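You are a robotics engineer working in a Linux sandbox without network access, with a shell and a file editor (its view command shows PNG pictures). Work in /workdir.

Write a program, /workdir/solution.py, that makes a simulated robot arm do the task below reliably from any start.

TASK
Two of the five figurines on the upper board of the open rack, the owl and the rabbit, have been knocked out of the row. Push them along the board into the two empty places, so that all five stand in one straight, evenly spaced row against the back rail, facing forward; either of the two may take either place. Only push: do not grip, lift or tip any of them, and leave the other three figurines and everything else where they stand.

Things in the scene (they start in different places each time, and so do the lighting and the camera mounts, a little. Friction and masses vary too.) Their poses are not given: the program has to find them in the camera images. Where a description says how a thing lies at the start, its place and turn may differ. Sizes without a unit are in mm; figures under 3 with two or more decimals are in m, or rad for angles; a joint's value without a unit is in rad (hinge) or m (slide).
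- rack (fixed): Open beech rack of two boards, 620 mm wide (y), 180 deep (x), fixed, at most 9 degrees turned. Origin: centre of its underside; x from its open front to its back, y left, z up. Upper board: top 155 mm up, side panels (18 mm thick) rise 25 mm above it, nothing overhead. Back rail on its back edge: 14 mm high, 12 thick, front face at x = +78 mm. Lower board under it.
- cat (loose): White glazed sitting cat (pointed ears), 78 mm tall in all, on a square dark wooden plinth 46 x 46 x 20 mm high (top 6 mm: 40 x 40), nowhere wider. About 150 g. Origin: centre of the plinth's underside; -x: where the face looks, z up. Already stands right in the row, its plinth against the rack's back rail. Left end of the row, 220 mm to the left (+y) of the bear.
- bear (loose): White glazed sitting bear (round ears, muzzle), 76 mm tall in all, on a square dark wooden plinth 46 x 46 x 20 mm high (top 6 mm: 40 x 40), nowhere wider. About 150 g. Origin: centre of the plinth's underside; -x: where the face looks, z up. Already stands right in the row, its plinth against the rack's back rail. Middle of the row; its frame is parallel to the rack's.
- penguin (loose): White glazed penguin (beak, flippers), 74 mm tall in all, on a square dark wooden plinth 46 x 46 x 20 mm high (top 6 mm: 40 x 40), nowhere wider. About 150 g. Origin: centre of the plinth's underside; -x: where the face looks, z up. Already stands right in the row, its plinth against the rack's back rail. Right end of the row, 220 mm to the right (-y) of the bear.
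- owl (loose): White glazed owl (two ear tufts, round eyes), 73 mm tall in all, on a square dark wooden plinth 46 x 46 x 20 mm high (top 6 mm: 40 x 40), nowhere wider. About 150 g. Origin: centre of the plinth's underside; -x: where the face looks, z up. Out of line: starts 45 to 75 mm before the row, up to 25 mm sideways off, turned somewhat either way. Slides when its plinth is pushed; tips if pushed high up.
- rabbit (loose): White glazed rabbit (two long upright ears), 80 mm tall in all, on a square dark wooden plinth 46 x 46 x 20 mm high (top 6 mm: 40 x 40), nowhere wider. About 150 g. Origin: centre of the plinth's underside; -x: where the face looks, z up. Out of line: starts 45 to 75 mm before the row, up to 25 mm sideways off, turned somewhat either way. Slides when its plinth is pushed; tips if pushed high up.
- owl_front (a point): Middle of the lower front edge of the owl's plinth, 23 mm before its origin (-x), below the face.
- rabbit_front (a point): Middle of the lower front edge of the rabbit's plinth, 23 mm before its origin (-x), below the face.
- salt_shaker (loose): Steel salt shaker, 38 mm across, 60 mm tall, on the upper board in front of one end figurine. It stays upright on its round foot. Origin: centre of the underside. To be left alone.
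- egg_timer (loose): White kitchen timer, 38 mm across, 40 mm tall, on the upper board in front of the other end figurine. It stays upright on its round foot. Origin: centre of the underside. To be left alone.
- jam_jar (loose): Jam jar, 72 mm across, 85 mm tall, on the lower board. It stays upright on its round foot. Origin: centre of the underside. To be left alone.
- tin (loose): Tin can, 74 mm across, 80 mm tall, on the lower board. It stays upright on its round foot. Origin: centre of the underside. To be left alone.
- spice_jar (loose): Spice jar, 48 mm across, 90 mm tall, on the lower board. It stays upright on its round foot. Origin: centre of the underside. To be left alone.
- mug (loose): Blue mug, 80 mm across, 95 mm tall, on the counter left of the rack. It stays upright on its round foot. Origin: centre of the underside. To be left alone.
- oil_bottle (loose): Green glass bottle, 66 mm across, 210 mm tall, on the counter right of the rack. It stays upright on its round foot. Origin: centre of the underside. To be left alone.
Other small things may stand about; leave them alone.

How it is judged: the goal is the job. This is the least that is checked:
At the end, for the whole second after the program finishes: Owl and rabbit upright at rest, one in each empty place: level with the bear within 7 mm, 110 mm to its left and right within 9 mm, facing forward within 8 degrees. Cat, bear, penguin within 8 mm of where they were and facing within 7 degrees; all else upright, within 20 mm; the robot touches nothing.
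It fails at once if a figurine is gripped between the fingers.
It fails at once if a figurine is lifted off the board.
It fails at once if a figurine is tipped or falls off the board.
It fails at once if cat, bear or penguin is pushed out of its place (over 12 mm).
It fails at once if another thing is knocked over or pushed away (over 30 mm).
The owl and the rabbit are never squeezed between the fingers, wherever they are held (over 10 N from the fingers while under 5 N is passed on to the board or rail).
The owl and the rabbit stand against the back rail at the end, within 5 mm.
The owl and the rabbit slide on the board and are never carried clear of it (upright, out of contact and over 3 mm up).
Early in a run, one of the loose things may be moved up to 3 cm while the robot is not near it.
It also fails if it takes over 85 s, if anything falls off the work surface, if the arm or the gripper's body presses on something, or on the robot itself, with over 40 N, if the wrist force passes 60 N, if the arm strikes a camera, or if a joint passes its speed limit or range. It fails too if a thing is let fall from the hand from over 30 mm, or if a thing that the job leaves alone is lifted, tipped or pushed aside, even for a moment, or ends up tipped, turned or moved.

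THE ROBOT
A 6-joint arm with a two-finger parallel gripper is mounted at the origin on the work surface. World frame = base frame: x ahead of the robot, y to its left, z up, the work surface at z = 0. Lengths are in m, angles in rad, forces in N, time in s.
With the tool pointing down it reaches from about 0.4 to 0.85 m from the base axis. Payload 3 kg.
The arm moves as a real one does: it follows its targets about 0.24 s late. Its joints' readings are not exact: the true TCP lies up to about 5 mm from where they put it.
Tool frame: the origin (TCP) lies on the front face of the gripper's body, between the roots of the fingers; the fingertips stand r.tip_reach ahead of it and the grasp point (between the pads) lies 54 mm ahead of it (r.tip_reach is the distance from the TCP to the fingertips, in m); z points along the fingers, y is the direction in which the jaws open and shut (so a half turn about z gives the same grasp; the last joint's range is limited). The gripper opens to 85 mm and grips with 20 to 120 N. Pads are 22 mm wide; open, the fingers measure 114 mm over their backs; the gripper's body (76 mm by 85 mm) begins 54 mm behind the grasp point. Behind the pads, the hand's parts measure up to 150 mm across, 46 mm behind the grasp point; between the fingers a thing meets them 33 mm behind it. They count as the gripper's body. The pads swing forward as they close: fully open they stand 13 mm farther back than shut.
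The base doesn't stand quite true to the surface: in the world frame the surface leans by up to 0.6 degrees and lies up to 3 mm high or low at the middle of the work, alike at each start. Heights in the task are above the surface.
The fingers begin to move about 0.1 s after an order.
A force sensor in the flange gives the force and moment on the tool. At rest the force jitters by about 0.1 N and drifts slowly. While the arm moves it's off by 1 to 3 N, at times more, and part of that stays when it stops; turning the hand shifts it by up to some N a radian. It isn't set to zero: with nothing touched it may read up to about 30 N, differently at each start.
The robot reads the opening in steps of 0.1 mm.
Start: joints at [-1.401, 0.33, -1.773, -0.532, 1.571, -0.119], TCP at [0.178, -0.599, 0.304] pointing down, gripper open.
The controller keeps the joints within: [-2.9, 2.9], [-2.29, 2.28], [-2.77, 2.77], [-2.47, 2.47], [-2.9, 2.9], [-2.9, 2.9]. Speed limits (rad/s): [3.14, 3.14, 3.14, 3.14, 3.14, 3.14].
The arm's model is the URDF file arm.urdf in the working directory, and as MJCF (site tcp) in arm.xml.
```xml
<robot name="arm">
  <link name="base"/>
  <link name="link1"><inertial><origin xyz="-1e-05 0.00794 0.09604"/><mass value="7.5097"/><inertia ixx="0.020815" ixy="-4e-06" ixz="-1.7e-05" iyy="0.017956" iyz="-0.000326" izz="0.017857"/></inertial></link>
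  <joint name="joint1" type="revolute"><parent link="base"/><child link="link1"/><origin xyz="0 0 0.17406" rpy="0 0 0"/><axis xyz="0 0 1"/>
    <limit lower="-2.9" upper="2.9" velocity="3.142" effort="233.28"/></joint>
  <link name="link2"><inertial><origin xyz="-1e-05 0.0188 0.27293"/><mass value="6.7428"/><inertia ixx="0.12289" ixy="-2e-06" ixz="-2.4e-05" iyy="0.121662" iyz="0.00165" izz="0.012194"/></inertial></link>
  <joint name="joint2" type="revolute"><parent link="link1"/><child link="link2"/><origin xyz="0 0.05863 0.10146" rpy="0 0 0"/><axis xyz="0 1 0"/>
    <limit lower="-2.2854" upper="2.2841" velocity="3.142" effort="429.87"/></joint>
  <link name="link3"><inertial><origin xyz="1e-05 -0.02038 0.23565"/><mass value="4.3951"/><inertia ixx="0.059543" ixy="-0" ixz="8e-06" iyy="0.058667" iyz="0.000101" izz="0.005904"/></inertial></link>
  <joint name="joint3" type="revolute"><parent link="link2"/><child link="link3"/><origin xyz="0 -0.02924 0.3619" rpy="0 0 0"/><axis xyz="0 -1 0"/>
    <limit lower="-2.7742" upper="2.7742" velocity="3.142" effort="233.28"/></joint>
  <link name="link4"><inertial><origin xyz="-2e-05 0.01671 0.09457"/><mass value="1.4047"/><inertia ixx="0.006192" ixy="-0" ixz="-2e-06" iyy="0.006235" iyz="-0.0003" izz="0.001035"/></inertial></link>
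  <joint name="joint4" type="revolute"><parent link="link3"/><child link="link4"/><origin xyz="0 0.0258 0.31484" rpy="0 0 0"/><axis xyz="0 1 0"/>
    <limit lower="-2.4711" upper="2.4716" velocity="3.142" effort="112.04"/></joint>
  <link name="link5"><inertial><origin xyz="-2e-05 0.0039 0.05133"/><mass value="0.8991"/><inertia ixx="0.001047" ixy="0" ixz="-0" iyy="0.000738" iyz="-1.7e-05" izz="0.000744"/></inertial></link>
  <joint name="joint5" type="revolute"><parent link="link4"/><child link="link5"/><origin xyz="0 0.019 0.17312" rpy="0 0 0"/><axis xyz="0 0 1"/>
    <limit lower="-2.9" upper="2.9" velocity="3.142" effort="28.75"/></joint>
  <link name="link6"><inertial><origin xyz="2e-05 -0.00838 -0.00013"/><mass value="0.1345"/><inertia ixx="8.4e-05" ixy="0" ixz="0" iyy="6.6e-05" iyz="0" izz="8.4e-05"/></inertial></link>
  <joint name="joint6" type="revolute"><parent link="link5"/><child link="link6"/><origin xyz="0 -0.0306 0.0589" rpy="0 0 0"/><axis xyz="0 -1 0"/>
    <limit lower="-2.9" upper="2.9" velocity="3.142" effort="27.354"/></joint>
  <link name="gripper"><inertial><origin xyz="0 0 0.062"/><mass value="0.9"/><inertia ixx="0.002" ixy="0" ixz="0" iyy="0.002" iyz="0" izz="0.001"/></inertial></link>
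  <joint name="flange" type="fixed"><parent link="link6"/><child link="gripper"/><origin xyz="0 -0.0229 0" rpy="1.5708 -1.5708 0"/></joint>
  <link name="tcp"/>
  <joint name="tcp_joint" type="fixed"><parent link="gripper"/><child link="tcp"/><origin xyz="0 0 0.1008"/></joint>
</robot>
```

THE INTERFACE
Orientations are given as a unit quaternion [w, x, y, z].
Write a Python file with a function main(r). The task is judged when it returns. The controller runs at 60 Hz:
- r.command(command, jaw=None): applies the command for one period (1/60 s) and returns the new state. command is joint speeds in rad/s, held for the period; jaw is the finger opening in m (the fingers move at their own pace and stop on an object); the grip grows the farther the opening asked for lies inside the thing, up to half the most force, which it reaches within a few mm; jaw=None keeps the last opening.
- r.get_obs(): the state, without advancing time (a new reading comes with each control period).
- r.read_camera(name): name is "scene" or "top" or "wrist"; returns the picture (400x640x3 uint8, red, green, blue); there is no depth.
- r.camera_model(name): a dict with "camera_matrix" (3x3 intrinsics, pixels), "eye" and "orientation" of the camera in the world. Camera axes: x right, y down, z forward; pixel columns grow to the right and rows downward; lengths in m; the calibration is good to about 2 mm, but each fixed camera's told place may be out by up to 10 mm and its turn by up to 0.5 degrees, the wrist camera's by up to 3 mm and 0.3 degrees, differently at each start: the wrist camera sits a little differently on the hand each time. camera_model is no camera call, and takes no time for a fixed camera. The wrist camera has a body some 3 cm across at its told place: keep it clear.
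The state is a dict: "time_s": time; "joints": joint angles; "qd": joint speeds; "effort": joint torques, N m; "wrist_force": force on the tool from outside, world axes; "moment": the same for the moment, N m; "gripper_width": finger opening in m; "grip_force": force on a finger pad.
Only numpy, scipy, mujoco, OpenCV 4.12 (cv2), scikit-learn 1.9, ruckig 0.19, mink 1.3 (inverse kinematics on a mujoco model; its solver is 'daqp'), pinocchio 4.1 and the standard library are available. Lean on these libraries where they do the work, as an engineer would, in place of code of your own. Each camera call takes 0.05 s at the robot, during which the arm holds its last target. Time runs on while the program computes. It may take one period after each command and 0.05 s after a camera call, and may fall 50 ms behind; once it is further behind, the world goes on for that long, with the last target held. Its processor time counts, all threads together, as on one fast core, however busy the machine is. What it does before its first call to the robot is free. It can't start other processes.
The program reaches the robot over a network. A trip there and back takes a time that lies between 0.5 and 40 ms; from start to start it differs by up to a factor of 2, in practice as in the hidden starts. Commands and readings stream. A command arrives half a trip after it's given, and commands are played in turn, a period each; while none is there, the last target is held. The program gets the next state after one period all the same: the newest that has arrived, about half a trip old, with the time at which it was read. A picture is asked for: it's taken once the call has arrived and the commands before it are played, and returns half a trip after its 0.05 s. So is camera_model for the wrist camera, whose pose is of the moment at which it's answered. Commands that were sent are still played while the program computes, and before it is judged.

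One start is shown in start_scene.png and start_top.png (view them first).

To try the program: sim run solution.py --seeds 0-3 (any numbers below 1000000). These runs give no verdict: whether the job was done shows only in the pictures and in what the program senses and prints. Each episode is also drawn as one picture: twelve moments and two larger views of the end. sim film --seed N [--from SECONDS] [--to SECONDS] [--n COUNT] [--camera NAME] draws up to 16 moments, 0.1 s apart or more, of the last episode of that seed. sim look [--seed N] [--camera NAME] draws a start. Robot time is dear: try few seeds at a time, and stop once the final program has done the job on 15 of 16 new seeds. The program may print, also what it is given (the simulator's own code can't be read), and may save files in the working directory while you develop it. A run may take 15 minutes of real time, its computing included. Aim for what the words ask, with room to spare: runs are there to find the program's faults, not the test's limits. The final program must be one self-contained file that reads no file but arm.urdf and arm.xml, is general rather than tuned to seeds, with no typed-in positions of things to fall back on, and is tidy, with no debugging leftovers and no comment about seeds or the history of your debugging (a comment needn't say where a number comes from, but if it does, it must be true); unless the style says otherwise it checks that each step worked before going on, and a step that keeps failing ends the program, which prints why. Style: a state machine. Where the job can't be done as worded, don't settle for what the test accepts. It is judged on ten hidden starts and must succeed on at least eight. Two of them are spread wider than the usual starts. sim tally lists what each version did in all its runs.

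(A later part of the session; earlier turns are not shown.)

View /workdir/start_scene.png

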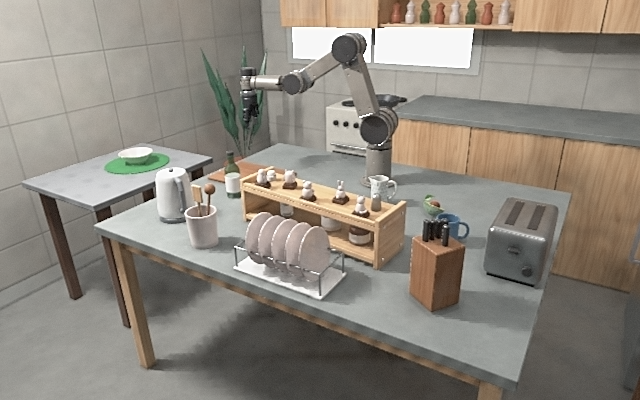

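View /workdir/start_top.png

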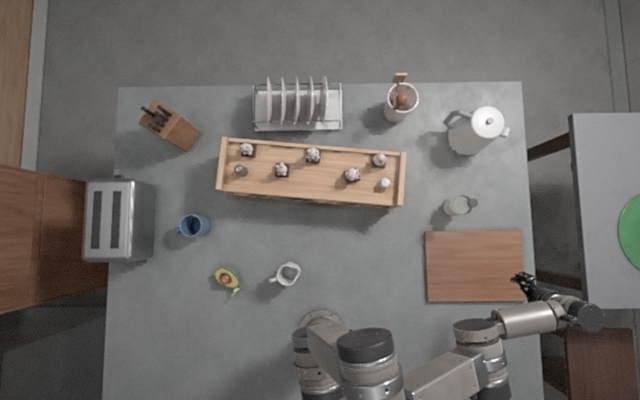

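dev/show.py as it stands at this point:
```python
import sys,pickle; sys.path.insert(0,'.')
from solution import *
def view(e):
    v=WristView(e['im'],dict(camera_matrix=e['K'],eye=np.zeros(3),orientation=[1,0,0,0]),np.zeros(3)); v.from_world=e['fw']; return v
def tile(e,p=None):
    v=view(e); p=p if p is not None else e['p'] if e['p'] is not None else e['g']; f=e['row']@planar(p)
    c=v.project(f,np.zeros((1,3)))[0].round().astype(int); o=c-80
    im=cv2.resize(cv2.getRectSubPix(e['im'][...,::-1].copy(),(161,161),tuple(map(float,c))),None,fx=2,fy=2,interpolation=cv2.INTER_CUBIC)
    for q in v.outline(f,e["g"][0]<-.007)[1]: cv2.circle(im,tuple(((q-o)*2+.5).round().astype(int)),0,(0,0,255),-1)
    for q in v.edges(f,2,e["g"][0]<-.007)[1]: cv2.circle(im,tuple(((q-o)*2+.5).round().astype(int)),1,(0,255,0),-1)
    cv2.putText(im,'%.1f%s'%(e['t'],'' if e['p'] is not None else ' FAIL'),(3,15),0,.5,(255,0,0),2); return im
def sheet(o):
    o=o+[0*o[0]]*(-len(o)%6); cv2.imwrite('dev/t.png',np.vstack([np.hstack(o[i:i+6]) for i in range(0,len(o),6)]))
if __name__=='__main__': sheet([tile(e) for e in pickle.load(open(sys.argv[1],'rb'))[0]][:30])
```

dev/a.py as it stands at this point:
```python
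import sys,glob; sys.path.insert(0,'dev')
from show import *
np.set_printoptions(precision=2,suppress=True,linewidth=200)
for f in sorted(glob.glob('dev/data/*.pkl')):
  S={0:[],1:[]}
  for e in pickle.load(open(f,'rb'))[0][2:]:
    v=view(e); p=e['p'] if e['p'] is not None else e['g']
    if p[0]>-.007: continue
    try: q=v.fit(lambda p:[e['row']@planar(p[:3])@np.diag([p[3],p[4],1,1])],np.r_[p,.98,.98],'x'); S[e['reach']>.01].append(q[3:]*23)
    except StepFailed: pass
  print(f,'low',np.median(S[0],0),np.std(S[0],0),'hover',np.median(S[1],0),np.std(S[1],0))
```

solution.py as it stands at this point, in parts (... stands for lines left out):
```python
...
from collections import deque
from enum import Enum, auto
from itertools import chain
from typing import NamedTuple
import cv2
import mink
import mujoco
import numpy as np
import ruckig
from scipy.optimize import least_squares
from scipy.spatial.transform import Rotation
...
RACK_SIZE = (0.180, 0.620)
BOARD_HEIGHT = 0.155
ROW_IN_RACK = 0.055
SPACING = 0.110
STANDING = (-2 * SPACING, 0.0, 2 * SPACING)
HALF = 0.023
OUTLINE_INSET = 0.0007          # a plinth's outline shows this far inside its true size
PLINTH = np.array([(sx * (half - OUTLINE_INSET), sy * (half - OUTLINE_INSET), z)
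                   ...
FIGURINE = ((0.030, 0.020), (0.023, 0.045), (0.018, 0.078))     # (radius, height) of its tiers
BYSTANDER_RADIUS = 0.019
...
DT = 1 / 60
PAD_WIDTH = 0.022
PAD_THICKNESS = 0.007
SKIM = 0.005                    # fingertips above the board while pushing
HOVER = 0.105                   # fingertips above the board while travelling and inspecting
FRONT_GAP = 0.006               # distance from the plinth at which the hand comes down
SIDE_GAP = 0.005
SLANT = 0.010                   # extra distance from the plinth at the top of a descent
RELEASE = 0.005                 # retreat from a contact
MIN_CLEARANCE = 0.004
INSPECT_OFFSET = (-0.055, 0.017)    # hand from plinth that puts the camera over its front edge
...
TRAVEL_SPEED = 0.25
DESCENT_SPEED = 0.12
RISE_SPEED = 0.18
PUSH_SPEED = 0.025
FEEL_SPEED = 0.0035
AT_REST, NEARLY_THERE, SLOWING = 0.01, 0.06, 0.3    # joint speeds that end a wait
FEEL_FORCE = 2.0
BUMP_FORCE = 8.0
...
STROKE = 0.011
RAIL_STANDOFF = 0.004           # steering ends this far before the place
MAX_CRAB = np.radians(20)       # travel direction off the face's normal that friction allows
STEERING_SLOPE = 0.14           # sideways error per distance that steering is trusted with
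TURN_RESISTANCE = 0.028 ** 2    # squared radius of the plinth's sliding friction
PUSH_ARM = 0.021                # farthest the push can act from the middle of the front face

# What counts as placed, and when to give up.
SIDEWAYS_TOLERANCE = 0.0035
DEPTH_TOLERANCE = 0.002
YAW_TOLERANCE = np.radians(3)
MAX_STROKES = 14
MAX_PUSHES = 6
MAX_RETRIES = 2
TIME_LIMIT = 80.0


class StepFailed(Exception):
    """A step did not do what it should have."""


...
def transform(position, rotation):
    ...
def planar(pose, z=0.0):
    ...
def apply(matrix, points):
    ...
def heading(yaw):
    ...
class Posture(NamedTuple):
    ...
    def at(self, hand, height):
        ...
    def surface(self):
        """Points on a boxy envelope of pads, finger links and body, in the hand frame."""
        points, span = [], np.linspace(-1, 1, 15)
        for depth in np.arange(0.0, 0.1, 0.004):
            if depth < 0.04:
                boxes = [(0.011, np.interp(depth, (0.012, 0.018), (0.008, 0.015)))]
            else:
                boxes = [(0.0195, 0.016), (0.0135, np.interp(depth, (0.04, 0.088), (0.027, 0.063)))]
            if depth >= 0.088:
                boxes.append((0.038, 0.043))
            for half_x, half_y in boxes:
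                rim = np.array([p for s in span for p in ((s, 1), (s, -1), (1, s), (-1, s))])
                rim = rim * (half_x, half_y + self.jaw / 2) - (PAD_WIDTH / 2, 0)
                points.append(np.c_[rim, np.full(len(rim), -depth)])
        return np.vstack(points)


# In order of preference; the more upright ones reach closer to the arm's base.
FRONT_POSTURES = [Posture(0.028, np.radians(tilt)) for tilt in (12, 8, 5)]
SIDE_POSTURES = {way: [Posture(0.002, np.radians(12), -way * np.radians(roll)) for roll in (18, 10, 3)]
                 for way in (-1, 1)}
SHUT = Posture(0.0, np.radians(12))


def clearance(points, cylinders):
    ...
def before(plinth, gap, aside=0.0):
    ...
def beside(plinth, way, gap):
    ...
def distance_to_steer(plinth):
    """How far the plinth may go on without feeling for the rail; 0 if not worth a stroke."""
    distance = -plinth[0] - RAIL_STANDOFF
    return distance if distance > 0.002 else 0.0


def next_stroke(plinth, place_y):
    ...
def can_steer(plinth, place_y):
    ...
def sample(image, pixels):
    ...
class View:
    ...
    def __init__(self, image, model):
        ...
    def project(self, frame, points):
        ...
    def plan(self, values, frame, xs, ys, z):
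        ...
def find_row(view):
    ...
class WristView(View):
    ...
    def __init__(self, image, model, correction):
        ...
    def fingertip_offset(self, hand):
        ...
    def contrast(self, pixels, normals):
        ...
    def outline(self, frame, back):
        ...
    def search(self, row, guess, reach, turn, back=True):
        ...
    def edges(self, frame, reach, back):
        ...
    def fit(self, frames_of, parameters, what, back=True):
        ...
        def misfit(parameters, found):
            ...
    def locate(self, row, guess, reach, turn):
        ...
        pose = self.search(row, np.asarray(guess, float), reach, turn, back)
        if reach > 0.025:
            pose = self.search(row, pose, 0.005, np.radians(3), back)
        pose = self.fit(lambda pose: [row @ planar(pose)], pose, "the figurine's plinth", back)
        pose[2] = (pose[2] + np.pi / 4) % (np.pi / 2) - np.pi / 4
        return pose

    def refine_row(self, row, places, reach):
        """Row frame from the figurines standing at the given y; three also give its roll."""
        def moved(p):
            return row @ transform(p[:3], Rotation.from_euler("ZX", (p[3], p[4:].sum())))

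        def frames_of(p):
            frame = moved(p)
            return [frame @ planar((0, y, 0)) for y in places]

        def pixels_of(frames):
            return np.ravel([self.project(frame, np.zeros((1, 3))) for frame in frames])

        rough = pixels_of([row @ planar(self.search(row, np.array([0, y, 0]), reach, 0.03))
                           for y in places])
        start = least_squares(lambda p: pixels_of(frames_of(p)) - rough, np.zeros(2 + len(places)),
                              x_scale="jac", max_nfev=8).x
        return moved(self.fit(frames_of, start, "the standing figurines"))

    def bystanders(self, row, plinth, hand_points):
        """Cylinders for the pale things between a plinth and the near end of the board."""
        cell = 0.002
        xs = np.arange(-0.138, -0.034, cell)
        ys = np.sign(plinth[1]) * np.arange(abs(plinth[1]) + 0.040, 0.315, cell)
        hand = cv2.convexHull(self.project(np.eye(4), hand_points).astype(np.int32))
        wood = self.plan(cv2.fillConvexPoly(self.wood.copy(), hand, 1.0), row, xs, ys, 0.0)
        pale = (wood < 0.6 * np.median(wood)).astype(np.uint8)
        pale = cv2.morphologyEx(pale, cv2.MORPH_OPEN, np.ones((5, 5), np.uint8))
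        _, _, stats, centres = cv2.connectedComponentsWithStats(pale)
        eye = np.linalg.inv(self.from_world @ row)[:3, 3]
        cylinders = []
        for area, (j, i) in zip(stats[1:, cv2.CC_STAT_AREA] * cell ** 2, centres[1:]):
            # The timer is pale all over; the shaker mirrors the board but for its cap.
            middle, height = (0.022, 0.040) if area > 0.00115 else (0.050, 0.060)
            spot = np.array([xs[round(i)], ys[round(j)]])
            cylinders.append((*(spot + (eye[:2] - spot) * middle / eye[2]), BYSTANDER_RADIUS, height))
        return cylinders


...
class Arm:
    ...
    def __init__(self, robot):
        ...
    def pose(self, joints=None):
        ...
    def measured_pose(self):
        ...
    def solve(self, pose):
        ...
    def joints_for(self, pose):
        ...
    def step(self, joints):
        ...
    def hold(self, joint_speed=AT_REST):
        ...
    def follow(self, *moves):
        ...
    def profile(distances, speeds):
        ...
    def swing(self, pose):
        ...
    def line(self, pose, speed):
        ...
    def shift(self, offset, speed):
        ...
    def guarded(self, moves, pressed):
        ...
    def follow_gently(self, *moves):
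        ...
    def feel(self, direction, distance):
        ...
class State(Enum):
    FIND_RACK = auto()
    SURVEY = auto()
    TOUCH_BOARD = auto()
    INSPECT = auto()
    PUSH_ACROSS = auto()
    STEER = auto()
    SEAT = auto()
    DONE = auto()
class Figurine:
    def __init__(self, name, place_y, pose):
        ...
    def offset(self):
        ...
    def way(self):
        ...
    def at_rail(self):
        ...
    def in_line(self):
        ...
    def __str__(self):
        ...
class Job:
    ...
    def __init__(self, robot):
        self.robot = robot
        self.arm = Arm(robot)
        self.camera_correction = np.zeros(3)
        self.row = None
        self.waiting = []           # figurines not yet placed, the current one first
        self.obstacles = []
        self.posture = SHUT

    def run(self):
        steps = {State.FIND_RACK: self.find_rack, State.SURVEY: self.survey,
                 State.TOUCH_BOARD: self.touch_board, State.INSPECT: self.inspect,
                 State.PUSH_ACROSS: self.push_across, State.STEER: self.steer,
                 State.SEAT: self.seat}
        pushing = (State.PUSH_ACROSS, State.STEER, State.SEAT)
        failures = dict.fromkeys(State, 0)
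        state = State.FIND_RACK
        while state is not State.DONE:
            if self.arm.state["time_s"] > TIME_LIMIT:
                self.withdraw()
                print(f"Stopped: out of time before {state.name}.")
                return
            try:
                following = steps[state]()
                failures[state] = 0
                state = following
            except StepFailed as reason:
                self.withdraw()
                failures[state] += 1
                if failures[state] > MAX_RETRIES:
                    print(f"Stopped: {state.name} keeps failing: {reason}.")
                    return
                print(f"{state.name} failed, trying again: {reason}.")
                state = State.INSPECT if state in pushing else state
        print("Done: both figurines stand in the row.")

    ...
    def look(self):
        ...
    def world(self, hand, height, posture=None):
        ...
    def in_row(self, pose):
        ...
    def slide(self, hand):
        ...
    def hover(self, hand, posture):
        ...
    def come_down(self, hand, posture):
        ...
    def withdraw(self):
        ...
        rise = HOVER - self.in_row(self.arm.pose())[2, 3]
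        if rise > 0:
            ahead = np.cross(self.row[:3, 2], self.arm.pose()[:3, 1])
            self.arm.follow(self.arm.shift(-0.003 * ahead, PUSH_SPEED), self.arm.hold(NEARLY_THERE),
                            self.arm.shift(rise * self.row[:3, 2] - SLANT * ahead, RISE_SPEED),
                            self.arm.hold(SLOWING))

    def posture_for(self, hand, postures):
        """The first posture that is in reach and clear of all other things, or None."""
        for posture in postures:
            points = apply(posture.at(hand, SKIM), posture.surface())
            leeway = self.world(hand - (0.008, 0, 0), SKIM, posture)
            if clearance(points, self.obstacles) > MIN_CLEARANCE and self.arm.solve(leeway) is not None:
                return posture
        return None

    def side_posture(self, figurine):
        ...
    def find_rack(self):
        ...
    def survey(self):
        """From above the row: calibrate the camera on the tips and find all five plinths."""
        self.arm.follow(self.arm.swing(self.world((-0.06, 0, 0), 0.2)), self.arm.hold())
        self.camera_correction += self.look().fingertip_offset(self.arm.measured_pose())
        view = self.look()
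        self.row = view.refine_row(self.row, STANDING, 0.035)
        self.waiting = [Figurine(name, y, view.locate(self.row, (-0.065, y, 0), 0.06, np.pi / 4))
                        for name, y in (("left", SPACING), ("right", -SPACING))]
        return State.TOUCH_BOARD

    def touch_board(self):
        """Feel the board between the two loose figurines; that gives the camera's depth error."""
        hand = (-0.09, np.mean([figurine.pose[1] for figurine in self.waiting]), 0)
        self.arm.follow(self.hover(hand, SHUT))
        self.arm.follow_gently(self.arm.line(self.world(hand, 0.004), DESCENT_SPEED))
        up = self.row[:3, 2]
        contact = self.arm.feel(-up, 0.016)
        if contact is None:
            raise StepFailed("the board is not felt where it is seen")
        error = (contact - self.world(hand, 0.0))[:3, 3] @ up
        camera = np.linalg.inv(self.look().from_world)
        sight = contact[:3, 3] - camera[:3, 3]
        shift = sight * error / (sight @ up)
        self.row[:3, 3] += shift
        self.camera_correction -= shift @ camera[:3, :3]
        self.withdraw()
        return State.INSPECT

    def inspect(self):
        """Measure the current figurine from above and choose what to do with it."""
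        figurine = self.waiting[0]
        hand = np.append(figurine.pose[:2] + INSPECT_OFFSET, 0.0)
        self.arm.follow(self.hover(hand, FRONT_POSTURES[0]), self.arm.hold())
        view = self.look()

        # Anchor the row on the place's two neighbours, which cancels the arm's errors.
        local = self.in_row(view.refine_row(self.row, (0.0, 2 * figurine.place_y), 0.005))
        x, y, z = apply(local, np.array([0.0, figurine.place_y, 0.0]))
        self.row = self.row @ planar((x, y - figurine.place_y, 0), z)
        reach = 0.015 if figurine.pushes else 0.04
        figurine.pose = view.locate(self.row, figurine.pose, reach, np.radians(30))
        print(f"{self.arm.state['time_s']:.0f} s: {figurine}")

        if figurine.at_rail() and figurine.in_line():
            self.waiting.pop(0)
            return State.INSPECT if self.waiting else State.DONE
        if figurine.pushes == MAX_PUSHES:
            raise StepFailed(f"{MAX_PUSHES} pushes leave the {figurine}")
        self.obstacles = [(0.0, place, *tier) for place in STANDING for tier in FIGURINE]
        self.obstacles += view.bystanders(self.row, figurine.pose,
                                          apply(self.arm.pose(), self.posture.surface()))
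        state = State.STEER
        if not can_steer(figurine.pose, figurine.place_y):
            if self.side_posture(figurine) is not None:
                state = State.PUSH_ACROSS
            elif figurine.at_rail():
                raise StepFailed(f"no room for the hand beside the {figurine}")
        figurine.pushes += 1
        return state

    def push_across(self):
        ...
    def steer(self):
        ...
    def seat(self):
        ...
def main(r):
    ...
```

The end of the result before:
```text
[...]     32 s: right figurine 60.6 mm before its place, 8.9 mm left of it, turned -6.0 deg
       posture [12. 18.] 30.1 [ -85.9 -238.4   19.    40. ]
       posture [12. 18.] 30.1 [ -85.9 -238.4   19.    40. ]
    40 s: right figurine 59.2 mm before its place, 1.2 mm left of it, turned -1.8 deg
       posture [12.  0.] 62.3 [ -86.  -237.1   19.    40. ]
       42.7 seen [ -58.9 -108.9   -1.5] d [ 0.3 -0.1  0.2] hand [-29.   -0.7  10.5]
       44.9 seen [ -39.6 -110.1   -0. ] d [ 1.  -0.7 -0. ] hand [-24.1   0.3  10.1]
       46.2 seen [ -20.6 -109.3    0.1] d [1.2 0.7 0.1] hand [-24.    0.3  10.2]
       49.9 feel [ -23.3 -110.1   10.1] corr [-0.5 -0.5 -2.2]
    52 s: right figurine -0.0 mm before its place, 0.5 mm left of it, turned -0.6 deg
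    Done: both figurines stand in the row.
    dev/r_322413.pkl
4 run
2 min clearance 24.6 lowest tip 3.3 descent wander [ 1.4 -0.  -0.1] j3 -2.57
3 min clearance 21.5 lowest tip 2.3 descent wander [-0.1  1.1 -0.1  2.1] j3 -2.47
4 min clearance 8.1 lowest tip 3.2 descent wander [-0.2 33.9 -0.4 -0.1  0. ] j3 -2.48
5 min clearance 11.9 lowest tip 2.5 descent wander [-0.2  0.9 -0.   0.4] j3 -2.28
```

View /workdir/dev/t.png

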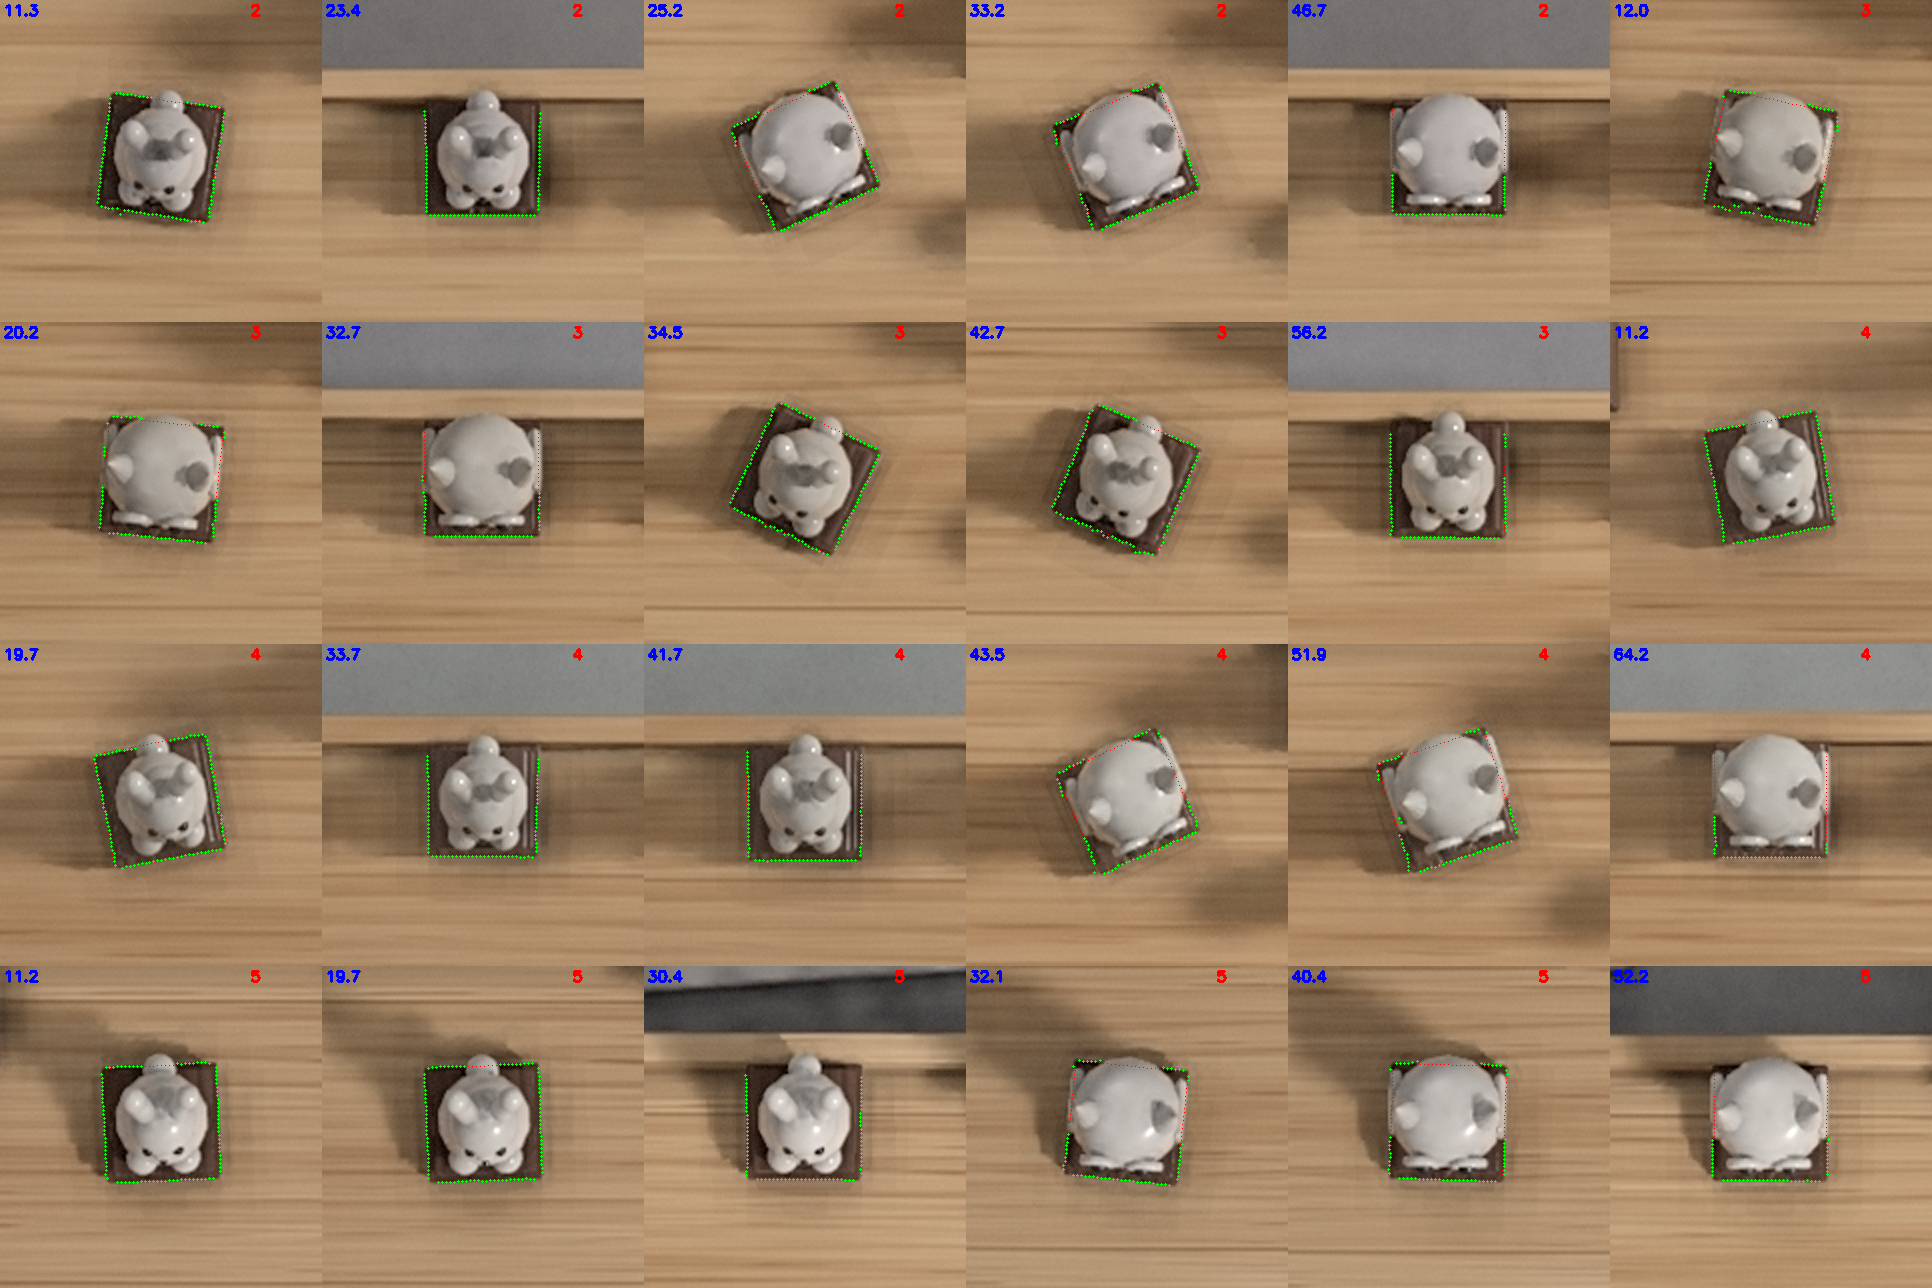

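```bash
cd /workdir; for f in $(grep -o 'dev/r_.*pkl' dev/out.txt); do cp $f dev/data/; done; cat > dev/nb.py <<'E'
import sys,glob; sys.path.insert(0,'dev')
from show import *
np.set_printoptions(precision=1,suppress=True,linewidth=200)
o=[]
for f in sorted(glob.glob('dev/data/*.pkl')):
  rec=pickle.load(open(f,'rb'))[0]
  base=rec[2]['row'].copy(); base=rec[0]['row'].copy()
  # the survey row moved as the camera correction did
  eye=lambda e:np.linalg.inv(e['fw'])
  L=[]
  for e in rec[2:]:
    if e['reach']<.01: continue
    y=np.sign(e['g'][1])*.11; v=view(e)
    try: R=v.refine_row(e['row'],(0,2*y),.005)
    except StepFailed as x: print(f,e['t'],x); continue
    L.append((apply(np.linalg.inv(base)@R,np.array([0,y,0]))-[0,y,0])*1e3)
    if sys.argv[1] in f and y>0:
        for yy in (0,2*y): o.append(tile(dict(e,row=R,g=np.array([-1,0,0])),np.array([0,yy,0])))
  print(f[-10:-4],*L)
sheet(o)
E
python3 dev/nb.py 397131
```

View /workdir/dev/t.png

```text
197172 [-0.4  1.6 -4.8] [-0.4  1.3 -4.7] [ 0.5  1.1 -4.7] [-2.1  0.1 -7.3] [-1.3  0.2 -6.9] [-0.8 -0.2 -6.9]
262346 [ 1.6  1.4 -7.1] [ 1.5  1.  -7. ] [ 1.2  1.3 -7.1] [ 1.2  0.6 -6.9] [ 0.4  0.3 -8.4] [ 0.4  0.4 -8.5] [-1.   0.1 -8.2]
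322413 [-0.2  1.  -2. ] [-0.3  0.6 -2.2] [-0.3  0.7 -2.1] [-2.  -0.2 -2.9] [-2.  -0.2 -2.7] [-1.7  0.  -2.7]
328218 [ 1.1  1.7 -4.7] [ 1.6  0.7 -4.8] [ 1.6  0.8 -4.8] [-1.   0.  -7.7] [-1.1  0.1 -7.7] [-0.7 -0.2 -7.7]
397131 [ 0.5  1.1 -1.4] [ 0.4  0.9 -1.5] [ 1.8  0.3 -1.4] [ 1.6  0.1 -1.4] [-1.9 -0.4 -2.1] [-1.5 -0.1 -1.8] [-0.9 -0.7 -2.3]
404700 [-0.4  1.6 -2.1] [-0.8  3.7  5.6] [-2.   0.1 -2.9] [-2.   0.3 -3. ] [-0.9  0.1 -3.4]
438509 [-0.1  1.3 -4.5] [-0.3  1.  -4.6] [ 0.6  0.5 -4.4] [-2.3  0.4 -4. ] [-2.3  0.2 -4.3] [-1.6  0.2 -4. ]
```

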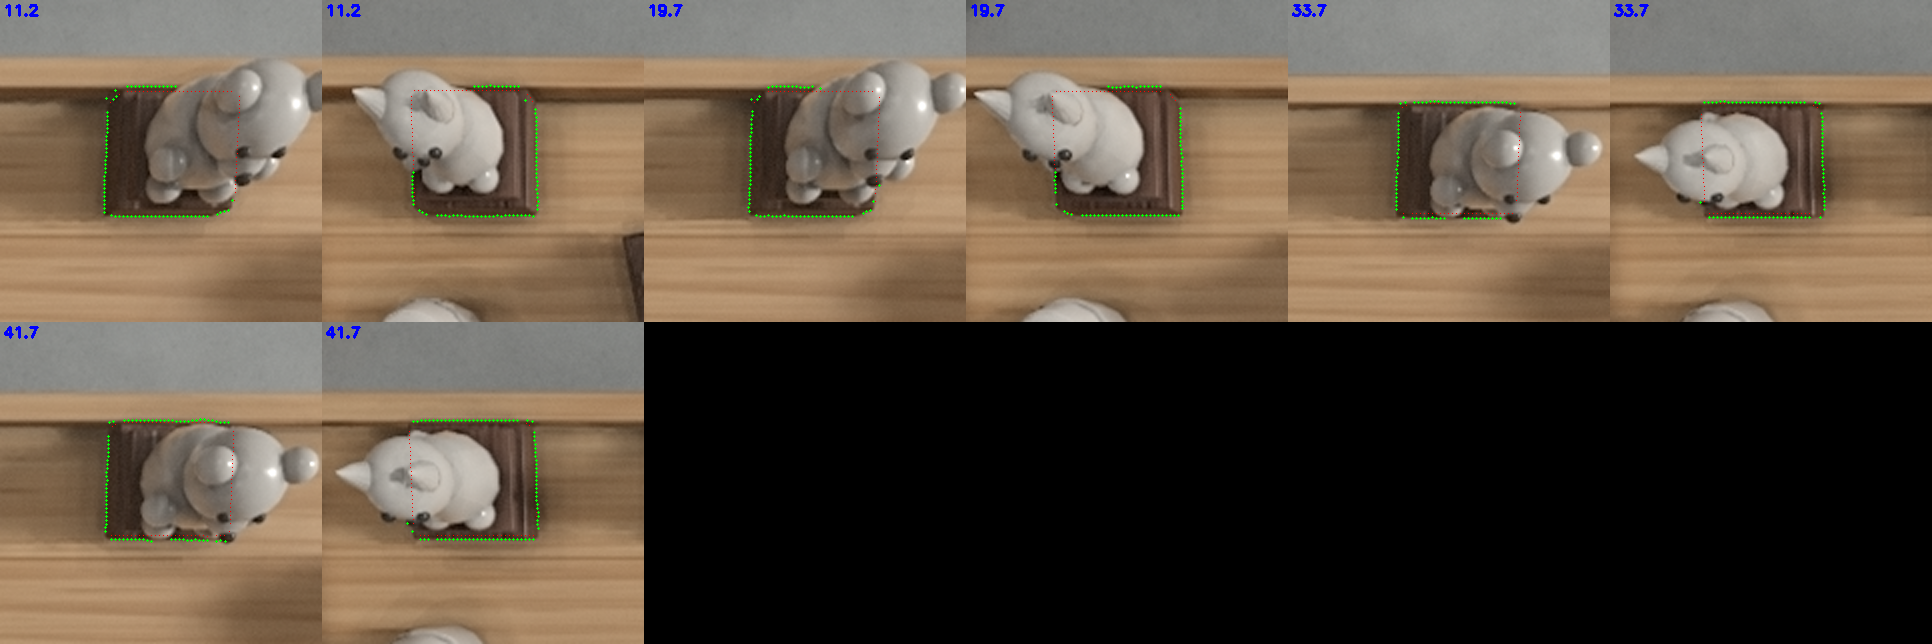

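```bash
cd /workdir; cat > dev/a.py <<'E'
import sys,glob; sys.path.insert(0,'dev')
from show import *
np.set_printoptions(precision=1,suppress=True,linewidth=200)
o=[[],[],[]]; cm=lambda x: cv2.applyColorMap(x.clip(0,255).astype(np.uint8),cv2.COLORMAP_TURBO)
for f,ts in (('397131',(3,19.7,33.7)),('404700',(3,23.4))):
  rec=pickle.load(open(f'dev/data/r_{f}.pkl','rb'))[0]
  print([((np.linalg.inv(rec[0]['row'])@e['row'])[:3,3]*1e3) for e in rec if e['reach']>.01])
  for t in ts:
    e=min(rec,key=lambda e:abs(e['t']-t)); v=view(e)
    print(t,[v.search(e['row'],np.array([0,y,0]),.012,.03)*1e3 for y in (0,.22)])
    c=v.project(e['row'],np.array([[0,.21,0]]))[0].round().astype(int); w=40
    Z=lambda x:cv2.resize(x[c[1]-w:c[1]+w,c[0]-w:c[0]+w],(380,380),interpolation=cv2.INTER_CUBIC)
    o[0].append(Z(v.image[...,::-1])); o[1].append(Z(cm(v.light*1.5))); o[2].append(Z(cm(v.yellow*7)))
cv2.imwrite('dev/t.png',np.vstack([np.hstack(x) for x in o]))
E
python3 dev/a.py
```

View /workdir/dev/t.png

```text
[array([ 0., -0.,  0.]), array([ 0., -0.,  0.]), array([ 0.5,  1.1, -1.4]), array([-1.2,  3.5,  6.3]), array([ 1.7,  0.3, -1.4]), array([0.1, 2.8, 6.8]), array([-1.9, -0.4, -2.1]), array([-1.5, -0.1, -1.8]), array([-0.9, -0.7, -2.2])]
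3 [array([ -1.,  -1., -30.]), array([  0., 220.,   0.])]
19.7 [array([1., 0., 0.]), array([  1., 214.,   0.])]
33.7 [array([ 0.,  0., 30.]), array([ -1., 219.,   0.])]
[array([ 0., -0.,  0.]), array([ 0., -0.,  0.]), array([-0.4,  1.6, -2.1]), array([ 0.4,  1.1, -2.1]), array([-2. ,  0.1, -2.9]), array([-2. ,  0.3, -3. ]), array([-0.9,  0.1, -3.3])]
3 [array([  0.,   0., -30.]), array([ -1., 220.,   0.])]
23.4 [array([ -1.,   0., -30.]), array([  0., 224.,   0.])]
```

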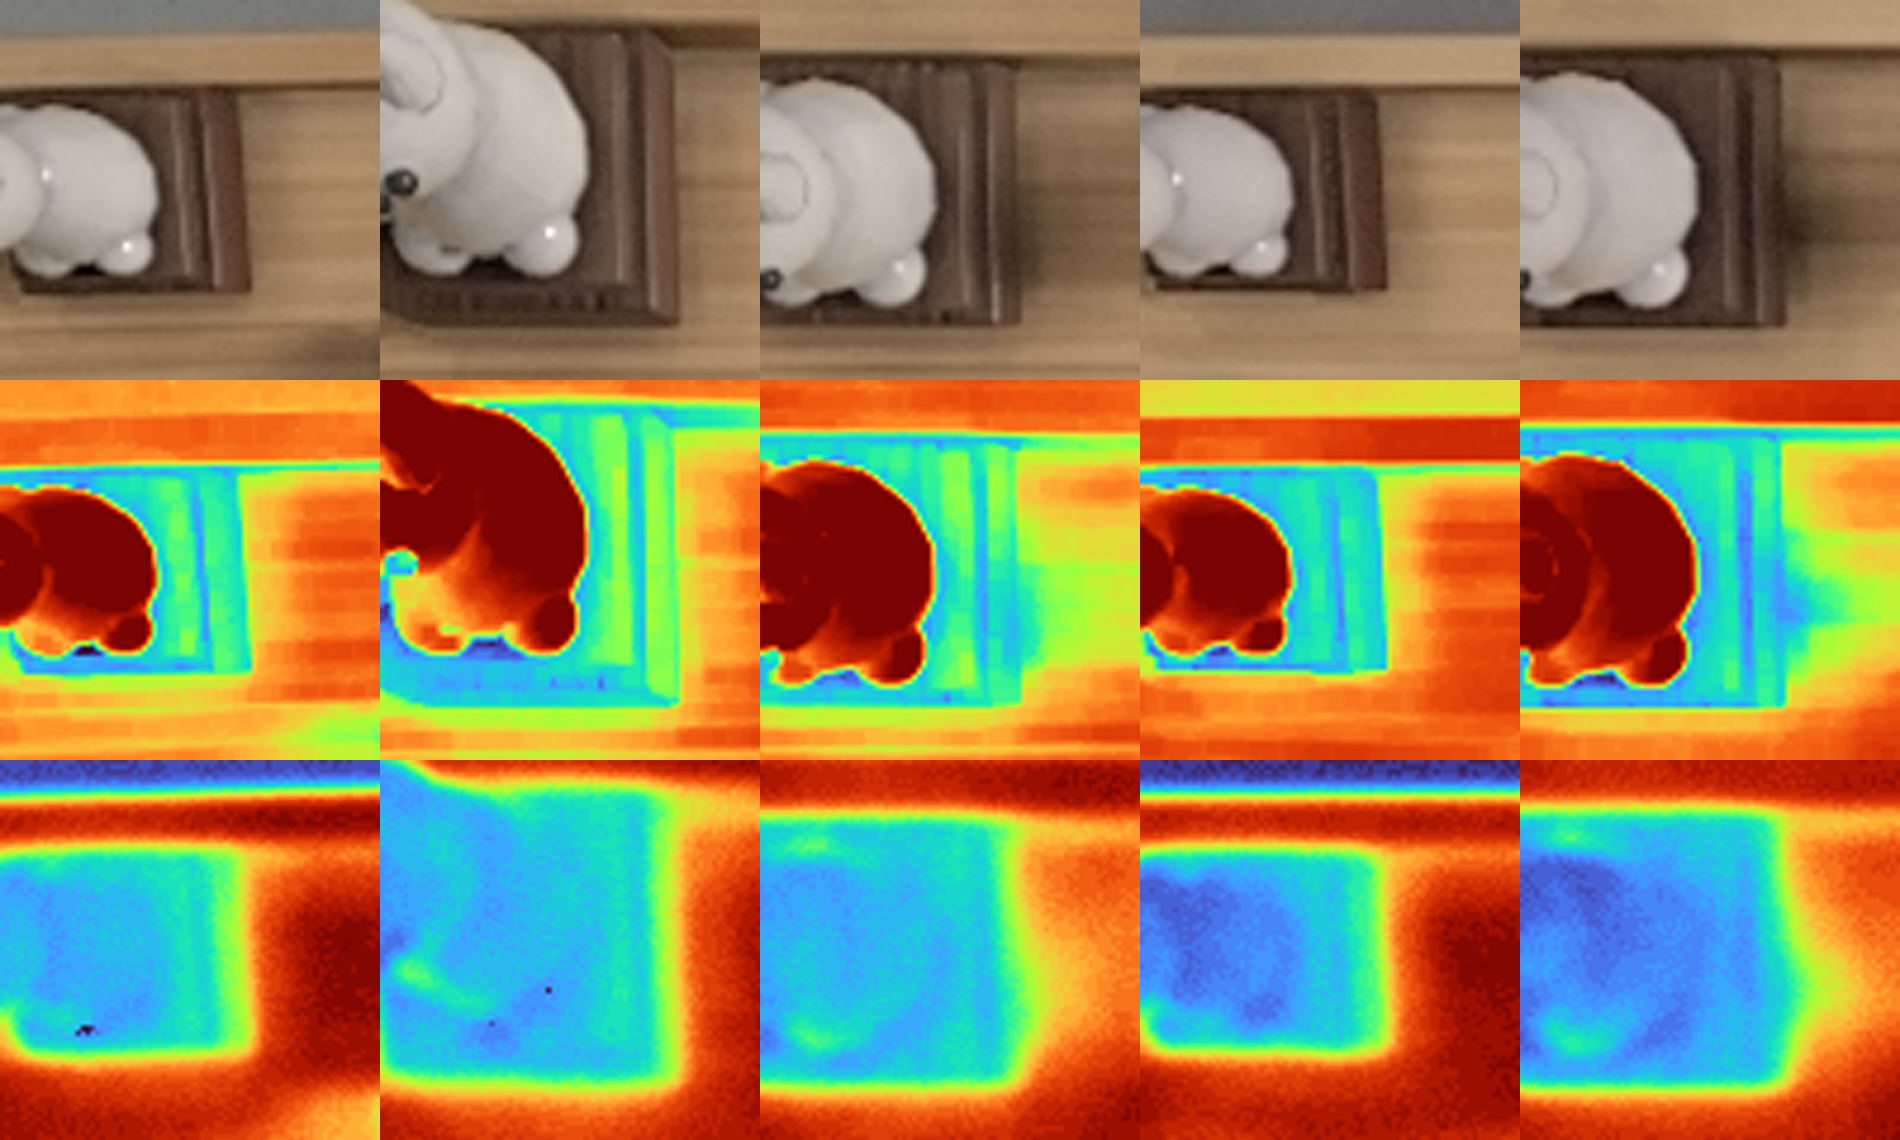

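```bash
cd /workdir; cat > dev/a.py <<'E'
import sys,glob; sys.path.insert(0,'dev')
from show import *
np.set_printoptions(precision=2,suppress=True,linewidth=200)
SC={'cur':lambda d,p:p.clip(-.1,.5)*(.2+d.clip(0,.5)),'w.5':lambda d,p:p.clip(-.1,.6)*(.5+d.clip(0,.5)),'p2':lambda d,p:p.clip(0,.6)**2*(.2+d.clip(0,.5)),'p2w':lambda d,p:p.clip(0,.6)**2*(.2+d.clip(0,.25)),'p':lambda d,p:p.clip(-.1,.6),'pp':lambda d,p:p.clip(0,.6)**2}
st=np.arange(-10,11)*1e-3; sh=np.stack(np.meshgrid(st,st,[0.]),-1).reshape(-1,3); far=np.abs(sh).max(1)>.0035; near=np.abs(sh).max(1)<.0015
M={}
def margin(kind,v,row,p,back=True):
    _,px,n=v.outline(row@planar(p),back); c=np.array([[p[0],p[1],.007]]); mv=v.project(row,c+sh)-v.project(row,c)
    d,q=v.contrast(px[::2]+mv[:,None],n[::2])
    M.setdefault(kind,[]).append([(lambda s:s[near].max()/s[far].max())(f(d,q).mean(1)) for f in SC.values()])
for f in sorted(glob.glob('dev/data/*.pkl')):
  for i,e in enumerate(pickle.load(open(f,'rb'))[0]):
    v=view(e); p=v.locate(e['row'],e['g'],e['reach'],e['turn'])
    margin('low' if e['reach']<.01 else 'surveyfig' if i<2 else 'hover',v,e['row'],p,p[0]<-.007)
    if i==0:
        R=v.refine_row(e['row'],STANDING,.03)
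        for y in STANDING: margin('survey',v,R,(0,y,0))
for f in sorted(glob.glob('dev/s_*.pkl')):
    top,s=pickle.load(open(f,'rb')); v=WristView(*s,np.zeros(3)); R=v.refine_row(find_row(View(*top)),STANDING,.035); print(Rotation.from_matrix(R[:3,:3]).as_euler('ZYX',degrees=True)[2].round(2),end=' ')
    for y in STANDING: margin('survey',v,R,(0,y,0))
print(list(SC))
for k,m in M.items(): print(k,len(m),'min',np.min(m,0),'p10',np.percentile(m,10,0))
E
python3 dev/a.py
```

```text
-0.21 0.3 -0.44 0.08 -0.12 -0.09 0.1 -0.04 0.14 0.19 ['cur', 'w.5', 'p2', 'p2w', 'p', 'pp']
surveyfig 14 min [1.06 1.02 1.05 1.04 0.98 0.86] p10 [1.09 1.07 1.11 1.08 1.03 0.96]
survey 51 min [1.11 1.07 1.07 1.06 0.99 0.99] p10 [1.14 1.14 1.09 1.08 1.08 1.07]
hover 43 min [1.14 1.13 1.2  1.2  1.12 1.2 ] p10 [1.38 1.38 1.47 1.52 1.25 1.4 ]
low 55 min [1.36 1.36 1.45 1.32 1.05 0.96] p10 [1.56 1.5  1.57 1.52 1.19 1.15]
```

```bash
cd /workdir; python3 - <<'E'
s=open('solution.py').read()
def rep(a,b):
    global s
    assert s.count(a)>=1,a
    s=s.replace(a,b)
def between(a,b,new):
    global s
    i=s.index(a); j=s.index(b,i); s=s[:i]+new+s[j:]
between("    def refine_row(","    def bystanders",'''    def fit_row(self, row, places, search=0.0):
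        """Row frame from the figurines standing at the given y; three also give its roll."""
        def moved(p):
            return row @ transform(p[:3], Rotation.from_euler("ZX", (p[3], p[4:].sum())))

        def frames_of(p):
            frame = moved(p)
            return [frame @ planar((0, y, 0)) for y in places]

        def pixels_of(frames):
            return np.ravel([self.project(frame, np.zeros((1, 3))) for frame in frames])

        start = np.zeros(2 + len(places))
        if search:
            rough = pixels_of([row @ planar(self.search(row, np.array([0, y, 0]), search, 0.03))
                               for y in places])
            start = least_squares(lambda p: pixels_of(frames_of(p)) - rough, start,
                                  x_scale="jac", max_nfev=8).x
        parameters = self.fit(frames_of, start, "the standing figurines")
        if abs(parameters[4:].sum()) > MAX_ROLL:
            raise StepFailed("the standing figurines do not look evenly spaced")
        return moved(parameters)

''')
rep("MAX_STROKES = 14","MAX_ROLL = np.radians(1.2)\nMAX_ANCHOR_SHIFT = 0.004\nMAX_STROKES = 14")
rep("MAX_RETRIES = 2\nTIME_LIMIT = 80.0","RETRY_VIEWPOINTS = np.array([(0, 0, 0), (-0.012, 0.02, 0), (0.006, -0.02, 0)])  # one per attempt\nLAST_START = 77.0               # no step is begun later than this")
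rep("DEPTH_TOLERANCE = 0.002\n","DEPTH_TOLERANCE = 0.0025\n")
rep("> TIME_LIMIT","> LAST_START")
rep("failures[state] > MAX_RETRIES","failures[state] == len(RETRY_VIEWPOINTS)")
rep("        failures = dict.fromkeys(State, 0)\n","")
rep("failures[state]","self.failures[state]")
rep("        self.row = None\n        self.waiting","        self.failures = dict.fromkeys(State, 0)     # in a row, for each step\n        self.surveyed_row = None\n        self.row = None             # the surveyed row, anchored near the current place\n        self.waiting")
rep("self.arm.swing(self.world((-0.06, 0, 0), 0.2)), self.arm.hold())","self.arm.swing(self.world(hand, 0.2)), self.arm.hold())")
rep('''find all five plinths."""
''','''find all five plinths."""
        hand = (-0.06, 0, 0) + RETRY_VIEWPOINTS[self.failures[State.SURVEY]]
''')
rep("view.refine_row(self.row, STANDING, 0.035)","view.fit_row(self.row, STANDING, search=0.035)")
rep("        self.camera_correction -= shift","        self.surveyed_row = self.row\n        self.camera_correction -= shift")
between("        hand = np.append(figurine.pose[:2] + INSPECT_OFFSET","        reach = 0.015",'''        hand = np.append(figurine.pose[:2] + INSPECT_OFFSET, 0.0)
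        hand += RETRY_VIEWPOINTS[self.failures[State.INSPECT]]
        self.arm.follow(self.hover(hand, FRONT_POSTURES[0]), self.arm.hold())
        view = self.look()
        self.row = self.anchored_row(view, figurine.place_y)
''')
rep("reach = 0.015 if figurine.pushes else 0.04","reach = 0.015 if figurine.pushes and not any(self.failures.values()) else 0.04")
rep("    def posture_for(",'''    def anchored_row(self, view, place_y):
        """The surveyed row, shifted onto the place's two neighbours if they are seen well."""
        row, place = self.surveyed_row.copy(), np.array([0.0, place_y, 0.0])
        try:
            shift = apply(view.fit_row(row, (0.0, 2 * place_y)), place) - apply(row, place)
        except StepFailed:
            return row
        if np.abs(shift).max() < MAX_ANCHOR_SHIFT:
            row[:3, 3] += shift
        return row

    def posture_for(''')
rep("    distance = -plinth[0] - RAIL_STANDOFF\n","    distance = HALF - plinth[0] - HALF * np.abs(heading(plinth[2])).sum() - RAIL_STANDOFF\n")
between("            if depth < 0.04:","            for half_x",'''            if depth < 0.04:
                boxes = [(0.011, np.interp(depth, (0.012, 0.018), (0.008, 0.015)))]
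            else:
                boxes = [(0.014, np.interp(depth, (0.04, 0.088), (0.027, 0.063)))]
            if depth >= 0.055:
                boxes.append((0.0195, 0.018))
            if depth >= 0.088:
                boxes.append((0.038, 0.043))
''')
between("# In order of preference","SHUT =",'''# In order of preference; the more upright ones take less room and reach closer to the arm's base.
# Rolling leans the hand to the rack's open front, which lifts its links clear of the row.
FRONT_POSTURES = [Posture(0.028, np.radians(tilt)) for tilt in (12, 8, 5)]
SIDE_POSTURES = {way: [Posture(0.002, np.radians(tilt), -way * np.radians(roll))
                       for tilt, roll in ((12, 18), (12, 10), (8, 18), (8, 25), (8, 10), (10, 3))]
                 for way in (-1, 1)}
''')
open('solution.py','w').write(s)
E
sed -i 's/refine_row/fit_row/g' dev/*.py
cat > dev/cov.py <<'E'
import sys; sys.path.insert(0,'.')
from solution import *
from collections import Counter
class R:
    tip_reach=.0726
    def get_obs(s): return dict(joints=np.array([0,.2,-2.2,-1.,1.57,0]),wrist_force=np.zeros(3))
j=Job(R()); g=np.random.default_rng(0); U=g.uniform
for name,X,E,A,RX in (('usual',(-.075,-.045),.025,27,(.52,.66)),('wide',(-.085,-.038),.033,35,(.49,.70)),('moved',(-.1,-.025),.05,27,(.52,.66))):
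    C=Counter(); bad=[]
    for i in range(300):
        j.row=planar((U(*RX),U(-.1,.14),U(-.15,.15)),.16); s=g.choice([-1,1])
        f=Figurine('',s*.11,np.array([U(*X),s*.11+U(-E,E),np.radians(U(-A,A))]))
        j.obstacles=[(0,y,*t) for y in STANDING for t in FIGURINE]+[(U(-.09,-.07),s*U(.233,.243),.019,g.choice([.04,.06]))]
        if not can_steer(f.pose,f.place_y):
            p=j.side_posture(f); C[p and tuple(np.degrees(np.abs(p[1:])).round().astype(int).tolist())]+=1
            if p is None: bad.append((round(j.row[0,3],2),*(np.array([f.pose[0],s*f.offset,s*f.pose[2]])*[1e3,1e3,57.3]).round().tolist()))
            f.pose[1]=f.place_y
        p=j.posture_for(before(f.pose,FRONT_GAP),FRONT_POSTURES); C['front',p and round(np.degrees(p.tilt))]+=1
        if j.arm.solve(j.world(np.append(f.pose[:2]+INSPECT_OFFSET,0),HOVER,FRONT_POSTURES[0])) is None: C['nohover']+=1
    print(name,dict(C),[tuple(map(float,b)) for b in bad[:12]])
E
python3 dev/cov.py
```

```text
usual {(12, 18): 241, ('front', 12): 300} []
wide {(12, 10): 7, ('front', 12): 282, (12, 18): 235, ('front', 8): 14, (8, 18): 6, (8, 25): 1, ('front', 5): 4, (10, 3): 1} []
moved {(12, 18): 210, ('front', 12): 294, None: 24, (8, 18): 13, ('front', 8): 6, (12, 10): 4, (8, 25): 15} [(0.58, -34.0, 39.0, -13.0), (0.62, -28.0, 43.0, 4.0), (0.57, -41.0, 44.0, -26.0), (0.59, -64.0, 48.0, -2.0), (0.53, -31.0, -44.0, -1.0), (0.57, -26.0, -31.0, 25.0), (0.6, -27.0, 31.0, -27.0), (0.63, -56.0, 48.0, -11.0), (0.6, -37.0, -49.0, 8.0), (0.6, -88.0, 43.0, -26.0), (0.53, -35.0, -40.0, 21.0), (0.65, -28.0, 36.0, -8.0)]
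```

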